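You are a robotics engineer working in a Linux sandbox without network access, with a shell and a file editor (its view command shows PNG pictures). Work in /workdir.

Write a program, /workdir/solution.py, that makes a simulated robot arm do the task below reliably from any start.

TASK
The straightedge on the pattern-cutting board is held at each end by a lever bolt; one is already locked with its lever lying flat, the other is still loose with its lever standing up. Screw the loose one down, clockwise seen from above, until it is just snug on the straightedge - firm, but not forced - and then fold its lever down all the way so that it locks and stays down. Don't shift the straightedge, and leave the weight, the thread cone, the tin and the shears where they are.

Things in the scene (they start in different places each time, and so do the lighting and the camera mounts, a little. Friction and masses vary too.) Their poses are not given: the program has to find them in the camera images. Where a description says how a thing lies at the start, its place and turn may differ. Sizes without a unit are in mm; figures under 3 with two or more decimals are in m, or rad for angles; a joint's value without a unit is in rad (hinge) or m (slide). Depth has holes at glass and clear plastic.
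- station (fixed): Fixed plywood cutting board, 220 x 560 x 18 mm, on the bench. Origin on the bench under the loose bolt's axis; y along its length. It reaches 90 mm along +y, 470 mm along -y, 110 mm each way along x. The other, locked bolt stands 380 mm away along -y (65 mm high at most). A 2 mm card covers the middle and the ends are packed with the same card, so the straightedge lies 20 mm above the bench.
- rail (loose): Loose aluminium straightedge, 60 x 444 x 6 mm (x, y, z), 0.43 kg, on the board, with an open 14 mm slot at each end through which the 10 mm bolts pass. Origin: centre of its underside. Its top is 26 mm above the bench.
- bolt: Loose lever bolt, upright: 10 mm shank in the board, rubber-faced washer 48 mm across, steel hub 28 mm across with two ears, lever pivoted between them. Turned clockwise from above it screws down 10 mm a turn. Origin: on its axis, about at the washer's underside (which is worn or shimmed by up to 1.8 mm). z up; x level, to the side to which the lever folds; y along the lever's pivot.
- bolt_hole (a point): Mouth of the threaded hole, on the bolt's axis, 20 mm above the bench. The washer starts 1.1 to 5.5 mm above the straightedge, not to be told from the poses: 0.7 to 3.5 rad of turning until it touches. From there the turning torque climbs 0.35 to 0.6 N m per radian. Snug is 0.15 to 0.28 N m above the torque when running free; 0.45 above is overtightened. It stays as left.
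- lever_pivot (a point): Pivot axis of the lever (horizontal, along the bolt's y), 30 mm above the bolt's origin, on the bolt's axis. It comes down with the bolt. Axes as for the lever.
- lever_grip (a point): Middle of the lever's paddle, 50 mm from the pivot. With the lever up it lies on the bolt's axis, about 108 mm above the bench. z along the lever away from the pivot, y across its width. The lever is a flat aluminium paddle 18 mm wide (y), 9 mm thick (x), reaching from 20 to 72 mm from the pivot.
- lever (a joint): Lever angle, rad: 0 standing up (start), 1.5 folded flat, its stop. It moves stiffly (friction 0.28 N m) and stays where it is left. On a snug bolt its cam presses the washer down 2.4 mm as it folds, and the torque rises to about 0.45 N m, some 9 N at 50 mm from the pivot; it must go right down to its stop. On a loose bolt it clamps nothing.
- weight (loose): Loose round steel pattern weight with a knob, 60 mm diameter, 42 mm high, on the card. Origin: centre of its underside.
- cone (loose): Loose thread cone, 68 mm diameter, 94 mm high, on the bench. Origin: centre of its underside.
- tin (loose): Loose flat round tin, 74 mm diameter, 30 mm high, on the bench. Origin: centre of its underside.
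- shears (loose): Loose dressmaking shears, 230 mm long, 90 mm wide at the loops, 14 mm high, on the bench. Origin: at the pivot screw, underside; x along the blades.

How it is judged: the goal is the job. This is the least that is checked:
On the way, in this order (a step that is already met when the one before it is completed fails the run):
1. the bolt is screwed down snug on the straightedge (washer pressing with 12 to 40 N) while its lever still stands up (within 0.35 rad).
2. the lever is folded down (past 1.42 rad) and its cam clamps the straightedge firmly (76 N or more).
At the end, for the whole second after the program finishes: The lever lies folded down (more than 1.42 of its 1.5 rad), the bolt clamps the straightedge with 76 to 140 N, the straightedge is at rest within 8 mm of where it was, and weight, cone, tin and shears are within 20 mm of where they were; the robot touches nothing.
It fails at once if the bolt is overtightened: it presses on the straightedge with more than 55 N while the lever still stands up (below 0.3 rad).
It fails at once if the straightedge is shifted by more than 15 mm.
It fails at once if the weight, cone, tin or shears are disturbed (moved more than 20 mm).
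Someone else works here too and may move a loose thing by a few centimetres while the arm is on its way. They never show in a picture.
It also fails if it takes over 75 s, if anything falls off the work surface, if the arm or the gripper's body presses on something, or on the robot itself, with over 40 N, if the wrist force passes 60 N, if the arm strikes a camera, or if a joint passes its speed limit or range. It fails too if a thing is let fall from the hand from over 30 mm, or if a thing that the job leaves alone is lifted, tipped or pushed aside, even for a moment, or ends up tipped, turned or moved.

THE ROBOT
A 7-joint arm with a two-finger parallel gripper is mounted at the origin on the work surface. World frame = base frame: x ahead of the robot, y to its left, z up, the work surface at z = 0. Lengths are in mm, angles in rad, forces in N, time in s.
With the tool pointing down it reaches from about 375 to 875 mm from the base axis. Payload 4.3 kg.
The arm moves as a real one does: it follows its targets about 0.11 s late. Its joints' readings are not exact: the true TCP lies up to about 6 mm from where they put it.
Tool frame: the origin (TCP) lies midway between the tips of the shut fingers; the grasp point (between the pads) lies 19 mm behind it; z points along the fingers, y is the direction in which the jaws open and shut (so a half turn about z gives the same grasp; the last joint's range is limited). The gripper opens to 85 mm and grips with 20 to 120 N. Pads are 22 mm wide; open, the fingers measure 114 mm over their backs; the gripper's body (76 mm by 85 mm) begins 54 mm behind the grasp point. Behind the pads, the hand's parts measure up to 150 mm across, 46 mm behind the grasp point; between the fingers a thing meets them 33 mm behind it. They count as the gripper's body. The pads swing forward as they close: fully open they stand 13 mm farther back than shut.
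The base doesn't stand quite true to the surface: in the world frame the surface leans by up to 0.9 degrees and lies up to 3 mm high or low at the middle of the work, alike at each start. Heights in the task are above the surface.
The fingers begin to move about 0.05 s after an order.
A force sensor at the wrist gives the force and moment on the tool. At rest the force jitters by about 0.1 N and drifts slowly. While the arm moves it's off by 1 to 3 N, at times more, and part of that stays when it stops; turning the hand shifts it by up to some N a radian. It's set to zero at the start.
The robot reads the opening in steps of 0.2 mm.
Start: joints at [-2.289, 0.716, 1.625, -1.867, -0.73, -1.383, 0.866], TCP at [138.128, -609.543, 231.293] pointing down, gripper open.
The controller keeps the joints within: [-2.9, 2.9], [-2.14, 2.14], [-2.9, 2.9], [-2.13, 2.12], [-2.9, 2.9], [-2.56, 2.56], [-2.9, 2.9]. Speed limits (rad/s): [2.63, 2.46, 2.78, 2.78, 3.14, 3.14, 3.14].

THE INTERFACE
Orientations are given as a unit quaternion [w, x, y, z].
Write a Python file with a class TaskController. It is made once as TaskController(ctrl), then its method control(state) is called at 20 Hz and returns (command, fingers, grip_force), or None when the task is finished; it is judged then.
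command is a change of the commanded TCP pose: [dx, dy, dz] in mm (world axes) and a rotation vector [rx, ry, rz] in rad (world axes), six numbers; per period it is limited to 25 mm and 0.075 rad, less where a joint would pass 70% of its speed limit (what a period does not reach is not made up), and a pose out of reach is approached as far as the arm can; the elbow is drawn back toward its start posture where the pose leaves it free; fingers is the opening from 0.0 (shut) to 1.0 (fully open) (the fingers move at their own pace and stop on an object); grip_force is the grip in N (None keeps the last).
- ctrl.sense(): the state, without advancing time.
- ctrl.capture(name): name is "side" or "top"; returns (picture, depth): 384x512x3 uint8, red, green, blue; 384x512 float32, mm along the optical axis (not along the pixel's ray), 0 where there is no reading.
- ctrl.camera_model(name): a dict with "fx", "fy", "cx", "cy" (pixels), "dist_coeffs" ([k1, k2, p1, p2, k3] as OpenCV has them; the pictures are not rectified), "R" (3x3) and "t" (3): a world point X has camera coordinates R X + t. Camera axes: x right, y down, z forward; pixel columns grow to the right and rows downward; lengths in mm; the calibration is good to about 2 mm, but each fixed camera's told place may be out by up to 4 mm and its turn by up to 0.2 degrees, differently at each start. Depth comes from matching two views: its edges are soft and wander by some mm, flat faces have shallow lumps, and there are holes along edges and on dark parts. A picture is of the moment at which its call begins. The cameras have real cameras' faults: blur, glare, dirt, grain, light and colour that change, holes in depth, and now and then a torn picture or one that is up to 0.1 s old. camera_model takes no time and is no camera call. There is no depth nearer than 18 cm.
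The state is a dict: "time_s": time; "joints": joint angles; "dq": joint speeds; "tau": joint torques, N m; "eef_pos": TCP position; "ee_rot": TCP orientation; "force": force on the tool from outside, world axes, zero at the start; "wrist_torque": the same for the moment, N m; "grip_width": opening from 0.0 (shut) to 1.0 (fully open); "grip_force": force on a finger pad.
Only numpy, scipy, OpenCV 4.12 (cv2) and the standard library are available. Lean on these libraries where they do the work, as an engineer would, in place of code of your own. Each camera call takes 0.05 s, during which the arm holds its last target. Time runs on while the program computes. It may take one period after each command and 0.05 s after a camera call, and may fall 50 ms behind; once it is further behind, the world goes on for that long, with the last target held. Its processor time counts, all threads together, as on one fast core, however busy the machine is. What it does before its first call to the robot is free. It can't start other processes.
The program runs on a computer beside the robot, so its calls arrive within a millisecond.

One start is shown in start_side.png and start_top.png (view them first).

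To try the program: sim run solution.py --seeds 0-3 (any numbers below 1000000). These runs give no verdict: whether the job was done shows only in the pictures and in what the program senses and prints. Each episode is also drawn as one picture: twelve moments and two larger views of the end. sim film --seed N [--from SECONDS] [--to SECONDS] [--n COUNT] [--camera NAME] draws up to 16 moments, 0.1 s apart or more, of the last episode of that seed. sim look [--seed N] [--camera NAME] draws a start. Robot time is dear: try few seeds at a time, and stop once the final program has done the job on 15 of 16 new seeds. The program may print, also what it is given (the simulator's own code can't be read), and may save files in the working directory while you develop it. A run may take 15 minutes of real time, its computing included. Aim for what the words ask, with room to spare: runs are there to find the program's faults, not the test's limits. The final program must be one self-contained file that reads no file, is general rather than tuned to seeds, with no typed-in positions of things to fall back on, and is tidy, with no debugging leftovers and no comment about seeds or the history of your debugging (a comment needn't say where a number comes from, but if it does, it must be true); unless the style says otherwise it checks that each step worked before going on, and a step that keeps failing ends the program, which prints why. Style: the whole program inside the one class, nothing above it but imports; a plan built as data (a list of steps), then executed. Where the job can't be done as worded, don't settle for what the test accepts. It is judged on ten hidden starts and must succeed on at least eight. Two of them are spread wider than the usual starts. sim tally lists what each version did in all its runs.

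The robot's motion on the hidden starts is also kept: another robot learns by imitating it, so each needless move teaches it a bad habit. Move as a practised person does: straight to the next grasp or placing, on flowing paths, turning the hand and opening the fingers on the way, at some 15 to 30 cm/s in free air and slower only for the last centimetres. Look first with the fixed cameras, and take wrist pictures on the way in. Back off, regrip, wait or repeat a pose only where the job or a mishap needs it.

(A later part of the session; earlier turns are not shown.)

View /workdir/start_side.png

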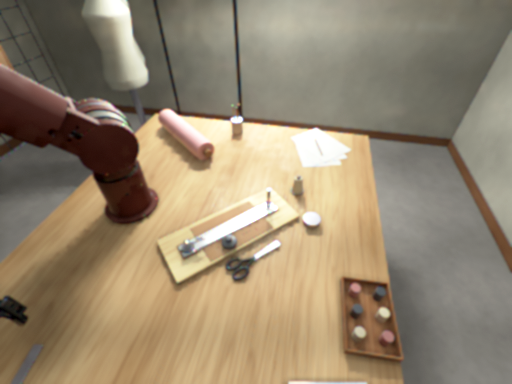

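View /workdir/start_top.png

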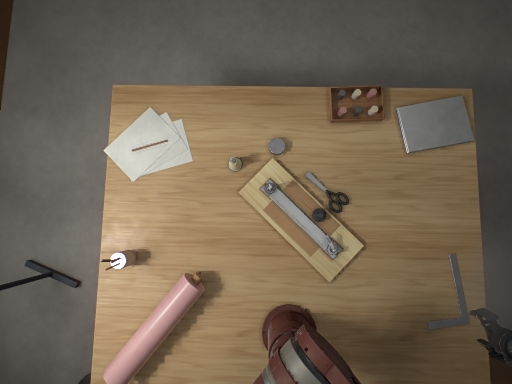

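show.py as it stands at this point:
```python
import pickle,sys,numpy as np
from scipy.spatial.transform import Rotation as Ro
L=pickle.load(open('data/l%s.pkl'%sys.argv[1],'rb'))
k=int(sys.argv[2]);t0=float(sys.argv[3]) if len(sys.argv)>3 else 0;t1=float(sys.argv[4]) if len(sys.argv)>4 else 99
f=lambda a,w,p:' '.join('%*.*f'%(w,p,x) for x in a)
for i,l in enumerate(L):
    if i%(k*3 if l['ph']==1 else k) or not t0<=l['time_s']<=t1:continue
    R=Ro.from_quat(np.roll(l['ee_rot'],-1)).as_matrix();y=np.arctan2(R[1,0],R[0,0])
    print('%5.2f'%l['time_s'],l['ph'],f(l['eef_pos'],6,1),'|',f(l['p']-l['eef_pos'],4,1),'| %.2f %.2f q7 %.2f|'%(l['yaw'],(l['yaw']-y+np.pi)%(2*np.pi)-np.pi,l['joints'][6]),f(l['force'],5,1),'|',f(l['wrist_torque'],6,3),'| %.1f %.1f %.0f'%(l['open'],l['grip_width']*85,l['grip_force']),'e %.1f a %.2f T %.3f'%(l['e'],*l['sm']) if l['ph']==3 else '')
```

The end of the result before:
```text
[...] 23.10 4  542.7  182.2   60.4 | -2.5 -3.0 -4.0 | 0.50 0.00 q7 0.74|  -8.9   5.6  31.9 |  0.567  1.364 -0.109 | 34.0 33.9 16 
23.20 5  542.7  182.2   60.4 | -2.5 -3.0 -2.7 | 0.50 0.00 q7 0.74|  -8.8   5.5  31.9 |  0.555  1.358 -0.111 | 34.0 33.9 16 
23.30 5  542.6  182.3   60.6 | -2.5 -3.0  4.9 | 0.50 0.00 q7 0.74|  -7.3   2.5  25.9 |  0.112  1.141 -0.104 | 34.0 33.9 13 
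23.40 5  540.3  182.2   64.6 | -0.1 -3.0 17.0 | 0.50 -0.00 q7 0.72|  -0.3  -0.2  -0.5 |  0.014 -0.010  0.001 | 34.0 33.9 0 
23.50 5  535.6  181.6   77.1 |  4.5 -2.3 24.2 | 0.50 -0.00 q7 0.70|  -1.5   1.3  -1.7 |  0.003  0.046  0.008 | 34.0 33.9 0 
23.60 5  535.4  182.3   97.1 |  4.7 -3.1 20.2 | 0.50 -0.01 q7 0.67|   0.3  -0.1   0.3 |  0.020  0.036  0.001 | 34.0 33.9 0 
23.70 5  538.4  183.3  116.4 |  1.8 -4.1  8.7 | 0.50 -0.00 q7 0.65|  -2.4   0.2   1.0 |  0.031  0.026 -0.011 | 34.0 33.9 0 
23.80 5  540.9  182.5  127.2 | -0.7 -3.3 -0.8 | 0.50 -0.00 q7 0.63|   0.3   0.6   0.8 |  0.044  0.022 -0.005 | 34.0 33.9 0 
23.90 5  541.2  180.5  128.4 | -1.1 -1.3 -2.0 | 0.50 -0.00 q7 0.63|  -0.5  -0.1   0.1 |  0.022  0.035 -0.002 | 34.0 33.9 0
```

View /workdir/pics/film_13_1.png

```bash
cd /workdir; python3 show.py 137925 2 0 6.5; python3 show.py 137925 2 7.9
```

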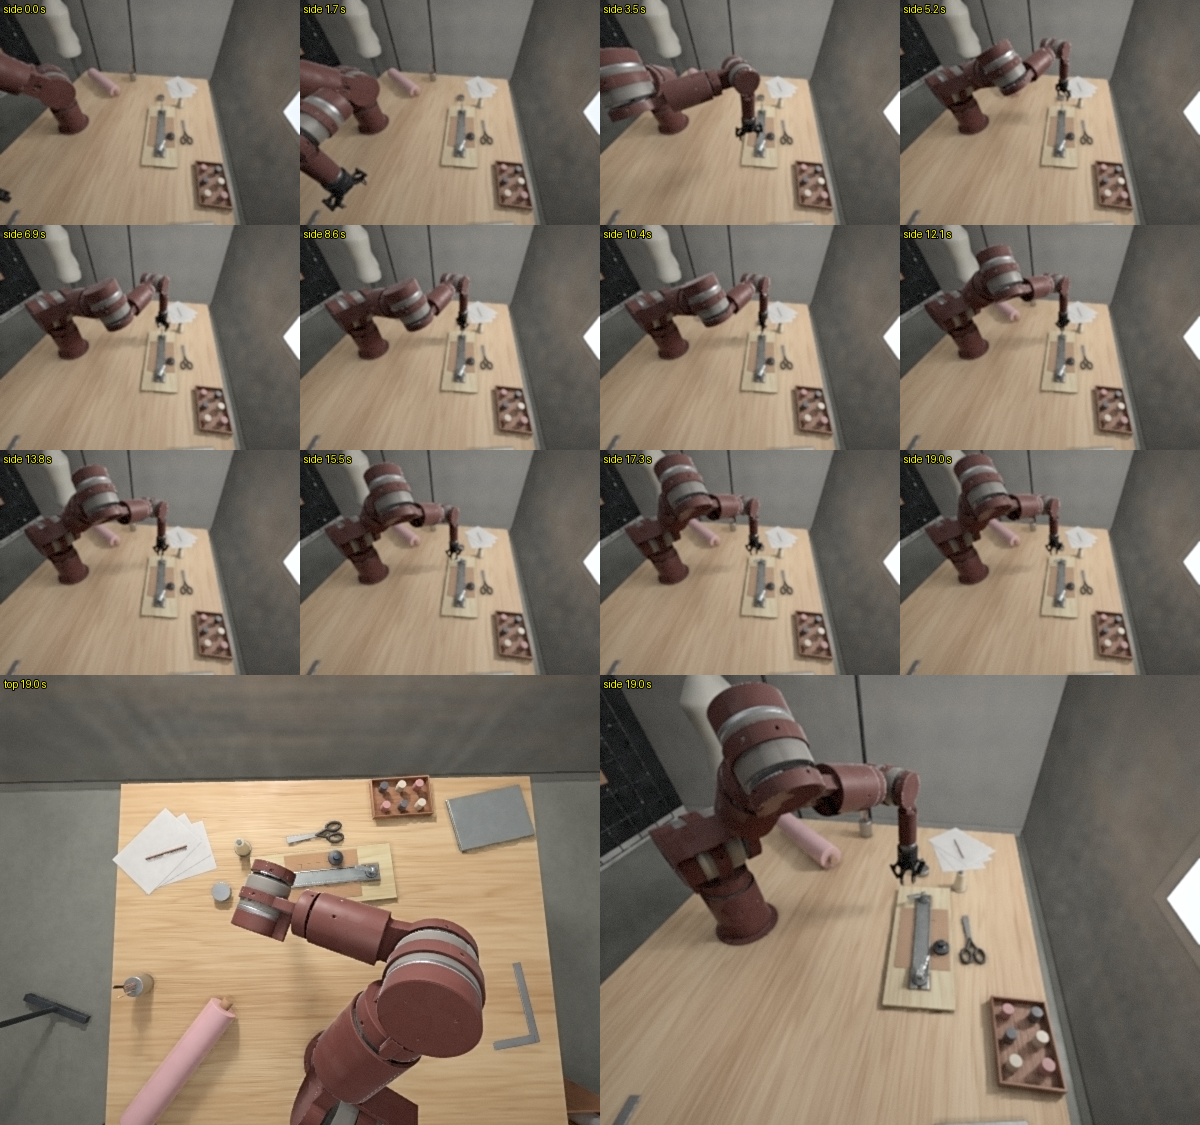

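```text
 0.00 0  138.0 -609.3  230.9 |  0.0  0.0  0.0 | -1.35 0.00 q7 0.87|   0.0   0.0   0.0 |  0.004 -0.009  0.003 | 85.0 85.0 0 
 0.70 1  138.2 -609.4  231.2 |  6.1  0.9 -0.7 | -1.32 0.03 q7 0.86| -23.9   9.7  58.3 | -0.912 -4.829 -7.478 | 85.0 85.0 0 
 1.00 1  166.9 -604.2  229.8 | 22.8  4.4 -2.1 | -1.09 0.10 q7 0.77|  -2.1  -1.4   0.6 |  0.003  0.074 -0.006 | 85.0 85.0 0 
 1.30 1  236.5 -586.7  225.0 | 26.1  8.2 -1.9 | -0.71 0.13 q7 0.56|  -1.5  -0.3   3.5 |  0.001  0.028  0.013 | 85.0 85.0 0 
 1.60 1  309.9 -558.7  220.1 | 24.5 11.0 -1.7 | -0.33 0.13 q7 0.33|  -2.6   1.2  -1.5 | -0.005  0.018  0.009 | 85.0 85.0 0 
 1.90 1  379.3 -522.1  215.5 | 23.2 14.2 -1.8 | 0.06 0.13 q7 0.08|   0.7  -0.5   0.5 | -0.005 -0.001 -0.006 | 85.0 85.0 0 
 2.20 1  444.3 -476.7  210.8 | 21.5 17.1 -1.8 | 0.44 0.13 q7 -0.17|   0.9   0.5  -1.8 |  0.001 -0.010 -0.002 | 85.0 85.0 0 
 2.50 1  503.9 -423.1  206.2 | 19.4 19.8 -1.9 | 0.83 0.13 q7 -0.43|   0.2   1.3  -0.1 | -0.001 -0.020  0.000 | 85.0 85.0 0 
 2.80 1  556.9 -362.2  201.5 | 17.0 22.3 -1.9 | 1.21 0.13 q7 -0.69|  -0.8  -0.2   1.0 | -0.002 -0.007  0.011 | 85.0 85.0 0 
 3.10 1  602.8 -294.3  197.1 | 14.1 24.3 -2.1 | 1.59 0.13 q7 -0.96|   0.7   0.5  -1.1 | -0.001 -0.016  0.008 | 85.0 85.0 0 
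 3.40 1  640.9 -219.9  193.5 | 10.3 25.1 -3.3 | 1.98 0.13 q7 -1.22|   1.1  -0.3   0.4 |  0.003 -0.003  0.003 | 85.0 85.0 0 
 3.70 1  669.6 -140.7  189.7 |  6.6 25.6 -4.1 | 2.36 0.13 q7 -1.49|   0.2  -0.1  -0.6 | -0.006 -0.002  0.003 | 85.0 85.0 0 
 4.00 1  688.1  -58.8  185.0 |  3.5 26.6 -4.1 | 2.74 0.13 q7 -1.76|  -0.2   0.8   0.1 |  0.011 -0.001  0.005 | 85.0 85.0 0 
 4.30 1  696.5   25.6  180.3 |  0.2 27.1 -4.1 | 3.13 0.13 q7 -2.03|   2.4   0.5   0.6 |  0.010 -0.014  0.003 | 85.0 85.0 0 
 4.60 1  694.4  111.1  175.7 | -3.1 27.1 -4.2 | 3.51 0.13 q7 -2.30|   1.8  -0.6   1.7 |  0.003 -0.013  0.004 | 85.0 85.0 0 
 4.90 1  683.1  190.1  171.4 | -3.2 14.1 -4.1 | 3.89 0.12 q7 -2.58|  -0.4   1.0  -0.2 |  0.028  0.005 -0.008 | 85.0 85.0 0 
 5.20 1  678.2  221.8  159.7 | -2.2 -0.7 -15.1 | 4.11 0.06 q7 -2.82|  -0.3   0.5   0.6 |  0.010 -0.018 -0.007 | 85.0 85.0 0 
 5.50 1  675.8  224.2  122.1 |  0.1 -3.0 -12.2 | 4.14 0.00 q7 -2.88|  -0.2  -0.3  -0.3 | -0.004 -0.001 -0.004 | 85.0 85.0 0 
 5.80 1  676.2  219.7  101.4 | -0.3  1.4 -1.5 | 4.14 -0.00 q7 -2.88|   0.2  -0.2  -0.4 | -0.028 -0.020  0.003 | 85.0 85.0 0 
 6.00 2  676.5  220.3  101.3 | -0.6  0.8 -1.3 | 4.14 -0.00 q7 -2.87|  -0.3  -0.2   0.1 | -0.020 -0.002 -0.000 | 85.0 85.0 0 
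 6.10 2  676.4  220.5  100.9 | -0.5  0.7 -0.9 | 4.14 0.00 q7 -2.87|   0.1   0.1   0.0 | -0.008 -0.019 -0.004 | 85.0 85.0 0 
 6.20 2  676.0  220.7  100.3 | -0.1  0.5 -0.4 | 4.14 -0.00 q7 -2.87|  -0.2   0.4  -0.1 | -0.002 -0.012  0.004 | 82.0 83.6 0 
 6.30 2  675.7  220.8   99.9 |  0.2  0.3 -0.0 | 4.14 -0.00 q7 -2.87|  -0.0   0.1  -0.4 |  0.018 -0.010  0.003 | 79.0 80.6 0 
 6.40 2  675.6  220.9   99.8 |  0.3  0.3  0.1 | 4.14 -0.00 q7 -2.87|  -0.1   0.2  -0.2 |  0.013  0.000 -0.000 | 76.0 77.5 0 
 6.50 2  675.6  220.9   99.8 |  0.3  0.2  0.1 | 4.14 -0.00 q7 -2.87|  -0.1   0.1  -0.2 | -0.000 -0.004  0.000 | 73.0 74.4 0 
 7.90 2  676.2  220.7  100.3 | -0.3  0.4 -0.4 | 4.14 0.00 q7 -2.87|   0.0   0.1  -0.2 | -0.001 -0.003 -0.009 | 31.0 32.6 0 
 8.00 2  676.2  220.7  100.4 | -0.3  0.4 -0.4 | 4.14 0.00 q7 -2.87|   0.0   0.1  -0.1 | -0.002 -0.003  0.008 | 28.0 29.6 0 
 8.10 2  676.2  220.7  100.4 | -0.3  0.4 -0.4 | 4.14 0.00 q7 -2.87|   0.0   0.1  -0.1 |  0.005 -0.004  0.001 | 25.0 26.5 0 
 8.20 2  676.2  220.7  100.4 | -0.3  0.4 -0.4 | 4.14 -0.00 q7 -2.87|   0.1   0.2  -0.2 |  0.003 -0.003 -0.003 | 22.0 23.6 0 
 8.30 2  676.2  220.7  100.4 | -0.3  0.4 -0.4 | 4.14 -0.00 q7 -2.87|   0.0   0.1  -0.1 |  0.000 -0.002  0.005 | 19.0 20.6 0 
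 8.40 2  676.2  220.7  100.4 | -0.3  0.4 -0.4 | 4.14 0.00 q7 -2.87|   0.1   0.1  -0.1 | -0.013  0.001  0.001 | 16.0 17.5 0 
 8.50 2  676.2  220.7  100.4 | -0.3  0.5 -0.4 | 4.14 0.00 q7 -2.87|   2.6  -1.5   1.4 | -0.331 -0.459  0.027 | 13.0 14.7 1 
 8.60 2  676.4  220.6  100.4 | -0.2  0.3 -0.5 | 4.14 0.00 q7 -2.87|   0.5  -1.2  -0.5 | -0.245 -0.098 -0.005 | 14.7 14.7 1 
 8.70 2  676.4  220.9  100.3 |  0.7 -0.5 -0.3 | 4.14 -0.00 q7 -2.87|   0.8  -1.8   0.4 | -0.336 -0.164  0.016 | 14.7 14.7 1 
 8.80 2  677.0  221.9  100.1 |  0.9 -2.1 -0.2 | 4.14 -0.00 q7 -2.87|   1.2  -1.7  -0.1 | -0.351 -0.183  0.007 | 14.0 14.7 1 
 8.90 2  677.0  221.3   99.8 |  1.1 -1.6  0.1 | 4.14 -0.00 q7 -2.88|   2.7  -1.5   1.7 | -0.269 -0.548  0.032 | 11.9 13.1 2 
 9.00 2  676.9  220.8   99.5 |  1.2 -1.1  0.4 | 4.14 -0.00 q7 -2.88|   1.9  -1.9   1.5 | -0.374 -0.370  0.013 | 9.9 10.9 1 
 9.10 2  677.6  220.5   99.7 |  0.6 -0.8  0.2 | 4.14 -0.00 q7 -2.88|   0.1  -1.2  -2.6 | -0.213 -0.040  0.031 | 9.5 9.6 2 
 9.20 2  677.9  220.3   99.9 |  0.2 -0.6 -0.0 | 4.14 -0.00 q7 -2.88|  -0.8   0.0  -3.2 | -0.028  0.163  0.030 | 8.3 9.0 2 
 9.30 2  678.0  220.2   99.9 |  0.0 -0.6 -0.1 | 4.14 -0.00 q7 -2.88|  -1.2   0.8  -1.7 |  0.152  0.231  0.018 | 7.1 8.5 34 
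 9.40 2  678.0  220.2   99.9 | -0.0 -0.5 -0.2 | 4.14 -0.00 q7 -2.88|  -1.2   1.2  -2.1 |  0.249  0.229  0.017 | 5.9 8.5 34 
 9.50 2  678.0  220.2   99.9 | -0.1 -0.4 -0.2 | 4.14 -0.00 q7 -2.88|  -1.1   1.5  -2.1 |  0.330  0.199  0.020 | 4.7 8.5 34 
 9.60 3  678.0  220.1   99.9 | -0.1 -0.3 -0.3 | 4.13 -0.01 q7 -2.88|  -1.0   1.6  -2.0 |  0.349  0.184  0.019 | 0.0 8.5 34 e 0.0 a -0.00 T 0.027
 9.70 3  678.0  220.2   99.9 | -0.2 -0.2 -0.3 | 4.10 -0.03 q7 -2.87|  -0.7   1.5  -3.9 |  0.347  0.164  0.027 | 0.0 8.5 34 e 0.0 a 0.00 T 0.032
 9.80 3  678.1  219.6   99.9 | -0.3  0.5 -0.5 | 4.06 -0.04 q7 -2.84|  -1.9   6.2  -6.9 |  1.488  0.437  0.047 | 0.0 8.5 34 e 0.0 a 0.02 T 0.031
 9.90 3  678.2  218.4   99.9 | -0.5  2.1 -0.7 | 4.00 -0.05 q7 -2.80|  -4.3  11.4  -6.5 |  2.728  1.006  0.040 | 0.0 8.5 35 e -0.0 a 0.06 T 0.039
10.00 3  678.1  218.5   99.8 | -0.7  2.6 -0.9 | 3.93 -0.07 q7 -2.74|  -3.5  11.5  -6.7 |  2.555  0.951  0.049 | 0.0 8.5 35 e 0.0 a 0.11 T 0.028
10.10 3  678.2  218.4   99.6 | -0.9  3.2 -0.9 | 3.85 -0.08 q7 -2.67|  -3.8  11.2   2.1 |  2.597  1.204  0.041 | 0.0 8.5 36 e 0.1 a 0.17 T 0.042
10.20 3  678.1  218.8   99.3 | -1.1  3.3 -0.7 | 3.76 -0.09 q7 -2.59|  -4.6   8.8   7.9 |  1.874  1.164  0.020 | 0.0 8.5 37 e 0.2 a 0.25 T 0.050
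10.30 3  678.1  218.7   99.2 | -1.2  3.8 -0.6 | 3.67 -0.09 q7 -2.50|  -3.2   8.4   0.4 |  2.101  1.132  0.038 | 0.0 8.5 36 e 0.2 a 0.34 T 0.057
10.40 3  677.8  218.6   99.2 | -1.2  4.3 -0.7 | 3.58 -0.09 q7 -2.42|  -3.1  10.3  -9.8 |  2.389  0.841  0.056 | 0.0 8.5 34 e 0.2 a 0.43 T 0.039
10.50 3  677.7  218.8   99.0 | -1.1  4.6 -0.9 | 3.49 -0.09 q7 -2.33|  -1.8   9.3 -10.1 |  2.157  0.640  0.059 | 0.0 8.5 34 e 0.0 a 0.52 T 0.034
10.60 3  677.6  219.2   98.8 | -1.2  4.7 -1.0 | 3.40 -0.09 q7 -2.25|  -1.6   7.5  -6.0 |  1.692  0.676  0.048 | 0.0 8.5 35 e -0.0 a 0.61 T 0.043
10.70 3  677.6  219.4   98.6 | -1.3  4.8 -1.0 | 3.31 -0.09 q7 -2.16|  -3.3   5.6  -1.9 |  1.327  0.756  0.048 | 0.0 8.5 35 e -0.2 a 0.70 T 0.027
10.80 3  677.5  219.6   98.4 | -1.4  5.0 -1.0 | 3.22 -0.09 q7 -2.07|  -3.8   6.0  -1.8 |  1.098  0.773  0.037 | 0.0 8.5 35 e -0.3 a 0.79 T 0.030
10.90 3  677.4  219.7   98.2 | -1.5  5.2 -1.0 | 3.13 -0.09 q7 -1.99|  -2.6   4.6  -1.1 |  0.917  0.650  0.042 | 0.0 8.5 35 e -0.4 a 0.88 T 0.037
11.00 3  677.3  219.8   98.0 | -1.4  5.3 -1.0 | 3.04 -0.09 q7 -1.90|  -2.1   2.7  -1.7 |  0.738  0.514  0.026 | 0.0 8.5 35 e -0.5 a 0.97 T 0.036
11.10 3  677.2  219.9   97.8 | -1.5  5.4 -1.0 | 2.95 -0.09 q7 -1.82|  -2.1   2.7  -1.8 |  0.583  0.434  0.040 | 0.0 8.5 35 e -0.5 a 1.06 T 0.034
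11.20 3  677.1  220.0   97.6 | -1.5  5.5 -1.0 | 2.86 -0.09 q7 -1.74|  -1.8   2.6  -1.4 |  0.467  0.374  0.033 | 0.0 8.5 35 e -0.5 a 1.15 T 0.028
11.30 3  677.0  220.1   97.5 | -1.4  5.5 -1.0 | 2.77 -0.09 q7 -1.65|  -1.8   2.6  -1.5 |  0.364  0.335  0.046 | 0.0 8.5 35 e -0.5 a 1.24 T 0.035
11.40 3  677.0  220.2   97.3 | -1.4  5.6 -1.0 | 2.68 -0.09 q7 -1.57|  -0.6   1.2  -2.7 |  0.266  0.309  0.037 | 0.0 8.5 35 e -0.5 a 1.33 T 0.040
11.50 3  677.0  220.3   97.1 | -1.4  5.7 -1.0 | 2.59 -0.09 q7 -1.48|  -1.2   0.7  -1.7 |  0.155  0.281  0.035 | 0.0 8.5 35 e -0.5 a 1.42 T 0.042
11.60 3  677.0  220.3   96.9 | -1.4  5.6 -1.0 | 2.50 -0.09 q7 -1.40|  -2.1   0.9  -1.0 |  0.090  0.279  0.041 | 0.0 8.5 35 e -0.5 a 1.51 T 0.029
11.70 3  676.9  220.4   96.7 | -1.5  5.7 -0.9 | 2.41 -0.09 q7 -1.31|  -1.5   0.5  -1.9 |  0.059  0.246  0.040 | 0.0 8.5 35 e -0.4 a 1.60 T 0.029
11.80 3  676.9  220.4   96.6 | -1.4  5.6 -1.0 | 2.32 -0.09 q7 -1.23|  -0.4   1.1  -0.3 |  0.050  0.173  0.081 | 0.0 8.5 35 e -0.4 a 1.69 T 0.037
11.90 3  676.8  220.4   96.4 | -1.4  5.7 -1.0 | 2.23 -0.09 q7 -1.15|  -0.8   0.9   0.4 |  0.046  0.185  0.132 | 0.0 8.5 35 e -0.4 a 1.78 T 0.111
12.00 3  676.8  220.4   96.3 | -1.4  5.7 -0.9 | 2.17 -0.06 q7 -1.07|   0.3   0.1  -2.2 |  0.137  0.168  0.176 | 0.0 8.5 35 e -0.4 a 1.87 T 0.148
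12.10 3  676.8  220.4   96.2 | -1.3  5.8 -1.0 | 2.13 -0.04 q7 -1.01|   0.4   2.2  -6.4 |  0.368  0.154  0.203 | 0.0 8.5 35 e -0.4 a 1.94 T 0.183
12.20 3  676.7  220.5   96.2 | -1.3  5.8 -1.0 | 2.10 -0.03 q7 -0.97|  -0.4   0.9  -2.3 |  0.095  0.155  0.224 | 0.0 8.5 35 e -0.3 a 1.99 T 0.223
12.30 3  676.8  221.0   96.0 | -1.3  5.4 -0.9 | 2.09 -0.01 q7 -0.95|  -0.2  -3.9   3.9 | -0.897  0.141  0.229 | 0.0 8.5 36 e -0.3 a 2.02 T 0.236
12.40 3  676.6  221.7   95.9 | -1.2  4.4 -0.7 | 2.08 -0.01 q7 -0.93|   0.3  -8.9   8.8 | -1.979 -0.025  0.209 | 0.0 8.5 37 e -0.3 a 2.05 T 0.211
12.50 3  676.6  221.6   95.9 | -1.2  4.0 -0.6 | 2.06 -0.02 q7 -0.92|   0.3  -7.2   4.8 | -1.683 -0.143  0.235 | 0.0 8.5 36 e -0.3 a 2.06 T 0.239
12.60 3  676.6  221.5   95.9 | -1.1  3.8 -0.6 | 2.05 -0.01 q7 -0.91|   1.2  -5.7   3.0 | -1.390 -0.288  0.234 | 0.0 8.5 36 e -0.3 a 2.08 T 0.243
12.70 3  676.6  221.3   95.9 | -1.0  3.8 -0.6 | 2.04 -0.01 q7 -0.90|   1.0  -4.1  -1.1 | -0.992 -0.277  0.244 | 0.0 8.5 35 e -0.3 a 2.09 T 0.244
12.80 3  676.6  221.4   95.9 | -1.0  3.4 -0.5 | 2.04 -0.00 q7 -0.89|   1.3  -5.6   1.2 | -1.327 -0.296  0.264 | 0.0 8.5 36 e -0.3 a 2.09 T 0.254
12.90 4  676.5  221.8   95.9 | -0.9  2.5 -0.2 | 2.04 0.00 q7 -0.88|   0.5   0.4   0.5 |  0.005  0.012 -0.002 | 16.0 14.2 0 
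13.00 4  676.2  222.7   96.0 | -0.5 -0.6  0.8 | 2.04 0.00 q7 -0.88|  -0.2   0.1   0.4 |  0.017  0.018 -0.003 | 16.0 16.0 0 
13.10 4  676.1  222.8   96.7 | -0.2 -2.1  0.8 | 2.04 0.00 q7 -0.88|  -0.4   0.6   0.3 |  0.021  0.029  0.000 | 16.0 16.0 0 
13.20 4  676.3  222.3   97.8 | -1.6 -2.2 -0.1 | 2.04 0.00 q7 -0.89|  -0.5   0.5   0.6 |  0.033  0.027  0.019 | 16.8 16.0 0 
13.30 4  676.7  220.5   98.5 | -4.2 -1.5 -0.7 | 2.04 0.00 q7 -0.89|   0.4   0.8   0.4 |  0.020 -0.008  0.016 | 18.3 17.5 0 
13.40 4  674.6  219.1   98.7 | -4.2 -1.3  0.1 | 2.04 0.00 q7 -0.88|   0.0   0.2   0.1 |  0.012 -0.002 -0.005 | 19.9 19.1 0 
13.50 4  670.7  217.7   99.1 | -2.7 -1.0  0.6 | 2.04 -0.00 q7 -0.88|   5.0   2.1  -3.9 |  0.311 -1.001  0.032 | 21.5 20.6 3 
13.60 4  668.5  216.6  100.2 | -2.8 -1.1  0.3 | 2.04 -0.00 q7 -0.88|   5.8   2.8  -4.2 |  0.560 -1.092  0.045 | 23.0 22.3 3 
13.70 4  666.5  215.4  101.3 | -3.3 -1.1 -0.1 | 2.04 -0.00 q7 -0.87|   5.7   3.4  -4.1 |  0.620 -1.085  0.039 | 24.6 23.9 3 
13.80 4  664.3  214.2  102.1 | -3.5 -1.2 -0.2 | 2.04 0.00 q7 -0.87|   6.3   3.0  -3.5 |  0.593 -1.144  0.034 | 26.2 25.4 3 
13.90 4  661.9  212.9  102.7 | -3.8 -1.3 -0.3 | 2.04 -0.00 q7 -0.87|   6.4   3.3  -3.2 |  0.567 -1.173  0.028 | 27.9 26.9 3 
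14.00 4  659.1  211.6  103.3 | -4.9 -2.0 -0.2 | 2.04 0.00 q7 -0.86|   6.4   3.1  -2.7 |  0.576 -1.201  0.023 | 30.3 28.9 3 
14.10 4  655.5  210.0  103.9 | -6.8 -3.1 -0.2 | 2.04 0.00 q7 -0.86|   6.7   3.5  -2.2 |  0.565 -1.256  0.032 | 33.6 31.8 3 
14.20 4  650.3  207.5  104.4 | -7.7 -3.8 -0.7 | 2.04 0.00 q7 -0.85|   7.3   3.4  -0.9 |  0.601 -1.303  0.015 | 34.0 33.9 3 
14.30 4  644.0  204.3  104.6 | -8.3 -4.0 -2.0 | 2.04 0.00 q7 -0.84|   6.7   3.7  -0.9 |  0.668 -1.309  0.034 | 34.0 33.9 3 
14.40 4  637.5  200.9  103.9 | -7.7 -3.6 -4.6 | 2.04 0.00 q7 -0.83|   6.5   4.0   0.7 |  0.685 -1.296  0.027 | 34.0 33.9 3 
14.50 4  630.9  197.7  101.3 | -5.9 -2.8 -6.9 | 2.04 0.00 q7 -0.82|   6.3   3.9   0.4 |  0.515 -1.368  0.008 | 34.0 33.9 3 
14.60 4  624.7  196.0   97.0 | -3.8 -3.2 -8.2 | 2.04 0.00 q7 -0.81|   7.1   0.1   3.1 | -0.122 -1.394 -0.037 | 34.0 33.9 3 
14.70 4  621.5  194.9   93.2 | -3.6 -3.6 -9.8 | 2.04 -0.00 q7 -0.80|   5.7  -2.0   5.9 | -0.415 -1.146 -0.070 | 34.0 33.9 3 
14.80 4  618.6  193.1   88.7 | -2.5 -2.7 -9.1 | 2.04 -0.00 q7 -0.79|   3.5  -2.5   7.4 | -0.464 -0.735 -0.060 | 34.0 33.9 3 
14.90 4  616.2  191.7   84.3 | -1.2 -1.8 -7.4 | 2.04 -0.00 q7 -0.79|   1.6  -3.0   7.9 | -0.509 -0.471 -0.058 | 34.0 33.9 4 
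15.00 4  615.0  191.1   81.1 | -0.6 -1.6 -6.2 | 2.04 -0.00 q7 -0.78|   0.4  -3.7   8.9 | -0.631 -0.183 -0.065 | 34.0 33.9 4 
15.10 4  614.4  191.0   79.2 |  0.1 -1.5 -5.4 | 2.04 -0.00 q7 -0.78|  -0.3  -3.3   8.5 | -0.553 -0.142 -0.049 | 34.0 33.9 4 
15.20 4  614.3  190.8   78.0 |  0.1 -1.3 -5.4 | 2.04 -0.00 q7 -0.78|  -1.9  -2.5   8.5 | -0.412  0.166 -0.030 | 34.0 33.9 4 
15.30 4  614.5  190.6   76.9 | -0.1 -1.2 -5.6 | 2.04 0.00 q7 -0.78|  -2.1  -0.8   8.1 | -0.166  0.176 -0.011 | 34.0 33.9 4 
15.40 4  614.7  190.4   75.8 | -0.3 -1.0 -5.7 | 2.04 0.00 q7 -0.78|  -2.7  -0.5   9.0 | -0.076  0.384  0.013 | 34.0 33.9 4 
15.50 4  614.7  190.2   74.6 | -0.3 -0.7 -5.7 | 2.04 0.00 q7 -0.78|  -3.1   0.2   8.8 |  0.041  0.462  0.018 | 34.0 33.9 4 
15.60 4  614.7  189.9   73.3 | -0.3 -0.5 -5.6 | 2.04 0.00 q7 -0.77|  -4.0   0.5   8.7 |  0.127  0.544  0.047 | 34.0 33.9 4 
15.70 4  614.8  189.7   72.1 | -0.4 -0.2 -5.6 | 2.04 0.00 q7 -0.77|  -3.7   0.9   8.2 |  0.244  0.514  0.049 | 34.0 33.9 4 
15.80 4  614.9  189.4   70.9 | -0.5  0.1 -5.6 | 2.04 0.00 q7 -0.77|  -4.5   1.5   8.5 |  0.276  0.700  0.076 | 34.0 33.9 4 
15.90 4  615.0  189.1   69.7 | -0.6  0.4 -5.6 | 2.04 0.00 q7 -0.77|  -4.3   1.9   8.2 |  0.365  0.628  0.064 | 34.0 33.9 4 
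16.00 4  615.1  188.8   68.5 | -0.7  0.7 -5.6 | 2.04 0.00 q7 -0.77|  -4.3   1.7   8.6 |  0.423  0.628  0.063 | 34.0 33.9 4 
16.10 4  615.2  188.5   67.3 | -0.8  1.0 -5.6 | 2.04 0.00 q7 -0.77|  -5.1   2.2   8.5 |  0.503  0.748  0.081 | 34.0 33.9 4 
16.20 4  615.3  188.2   66.1 | -0.9  1.3 -5.6 | 2.04 0.00 q7 -0.77|  -4.9   2.8   8.7 |  0.547  0.686  0.084 | 34.0 33.9 4 
16.30 4  615.3  188.2   64.9 | -0.9  1.3 -5.6 | 2.04 0.00 q7 -0.77|  -5.7   2.3   8.9 |  0.378  0.915  0.082 | 34.0 33.9 4 
16.40 4  615.2  188.1   63.7 | -0.8  1.4 -5.6 | 2.04 0.00 q7 -0.77|  -8.1   0.5  15.6 |  0.151  1.264  0.076 | 34.0 33.9 7 
16.50 4  615.1  188.0   62.8 | -0.7  1.5 -4.9 | 2.04 0.00 q7 -0.77| -13.5  -1.8  30.2 | -0.134  2.011  0.089 | 34.0 33.9 15 
16.60 4  615.1  188.0   62.5 | -0.7  1.5 -4.2 | 2.04 0.00 q7 -0.77| -15.3  -3.1  34.8 | -0.380  2.286  0.077 | 34.0 33.9 17 
16.70 5  615.1  188.0   62.5 | -0.7  1.4 -3.9 | 2.04 0.00 q7 -0.77| -15.4  -3.1  34.9 | -0.377  2.290  0.083 | 34.0 33.9 17 
16.80 5  615.1  188.0   62.5 | -0.7  1.5  0.1 | 2.04 0.00 q7 -0.77| -15.3  -3.1  34.8 | -0.378  2.289  0.072 | 34.0 33.9 17 
16.90 5  614.9  188.7   63.6 | -0.5  0.8 11.1 | 2.04 0.00 q7 -0.77|  -5.2  -3.6  12.1 | -0.613  0.847 -0.033 | 34.0 33.9 6 
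17.00 5  611.6  190.0   71.2 |  2.9 -0.5 22.2 | 2.04 -0.00 q7 -0.78|  -0.2   0.5  -0.4 |  0.022  0.009 -0.001 | 34.0 33.9 0 
17.10 5  608.8  190.1   88.7 |  5.6 -0.6 23.4 | 2.04 -0.01 q7 -0.79|  -0.9   0.7  -0.8 |  0.006  0.042 -0.003 | 34.0 33.9 0 
17.20 5  611.1  191.2  110.2 |  3.3 -1.7 14.1 | 2.04 -0.01 q7 -0.80|  -0.6   1.2  -0.6 |  0.037  0.017  0.013 | 34.0 33.9 0 
17.30 5  614.2  190.7  126.1 |  0.2 -1.2  2.2 | 2.04 -0.00 q7 -0.81|   0.3  -0.1   0.8 |  0.009  0.013  0.002 | 34.0 33.9 0 
17.40 5  616.0  189.4  131.2 | -1.6  0.1 -2.7 | 2.04 0.00 q7 -0.82|   0.0  -0.1   0.3 | -0.006 -0.001  0.003 | 34.0 33.9 0 
17.50 5  615.5  189.2  130.4 | -1.1  0.3 -2.0 | 2.04 0.00 q7 -0.82|  -0.1   0.6  -0.0 |  0.029  0.023  0.004 | 34.0 33.9 0
```

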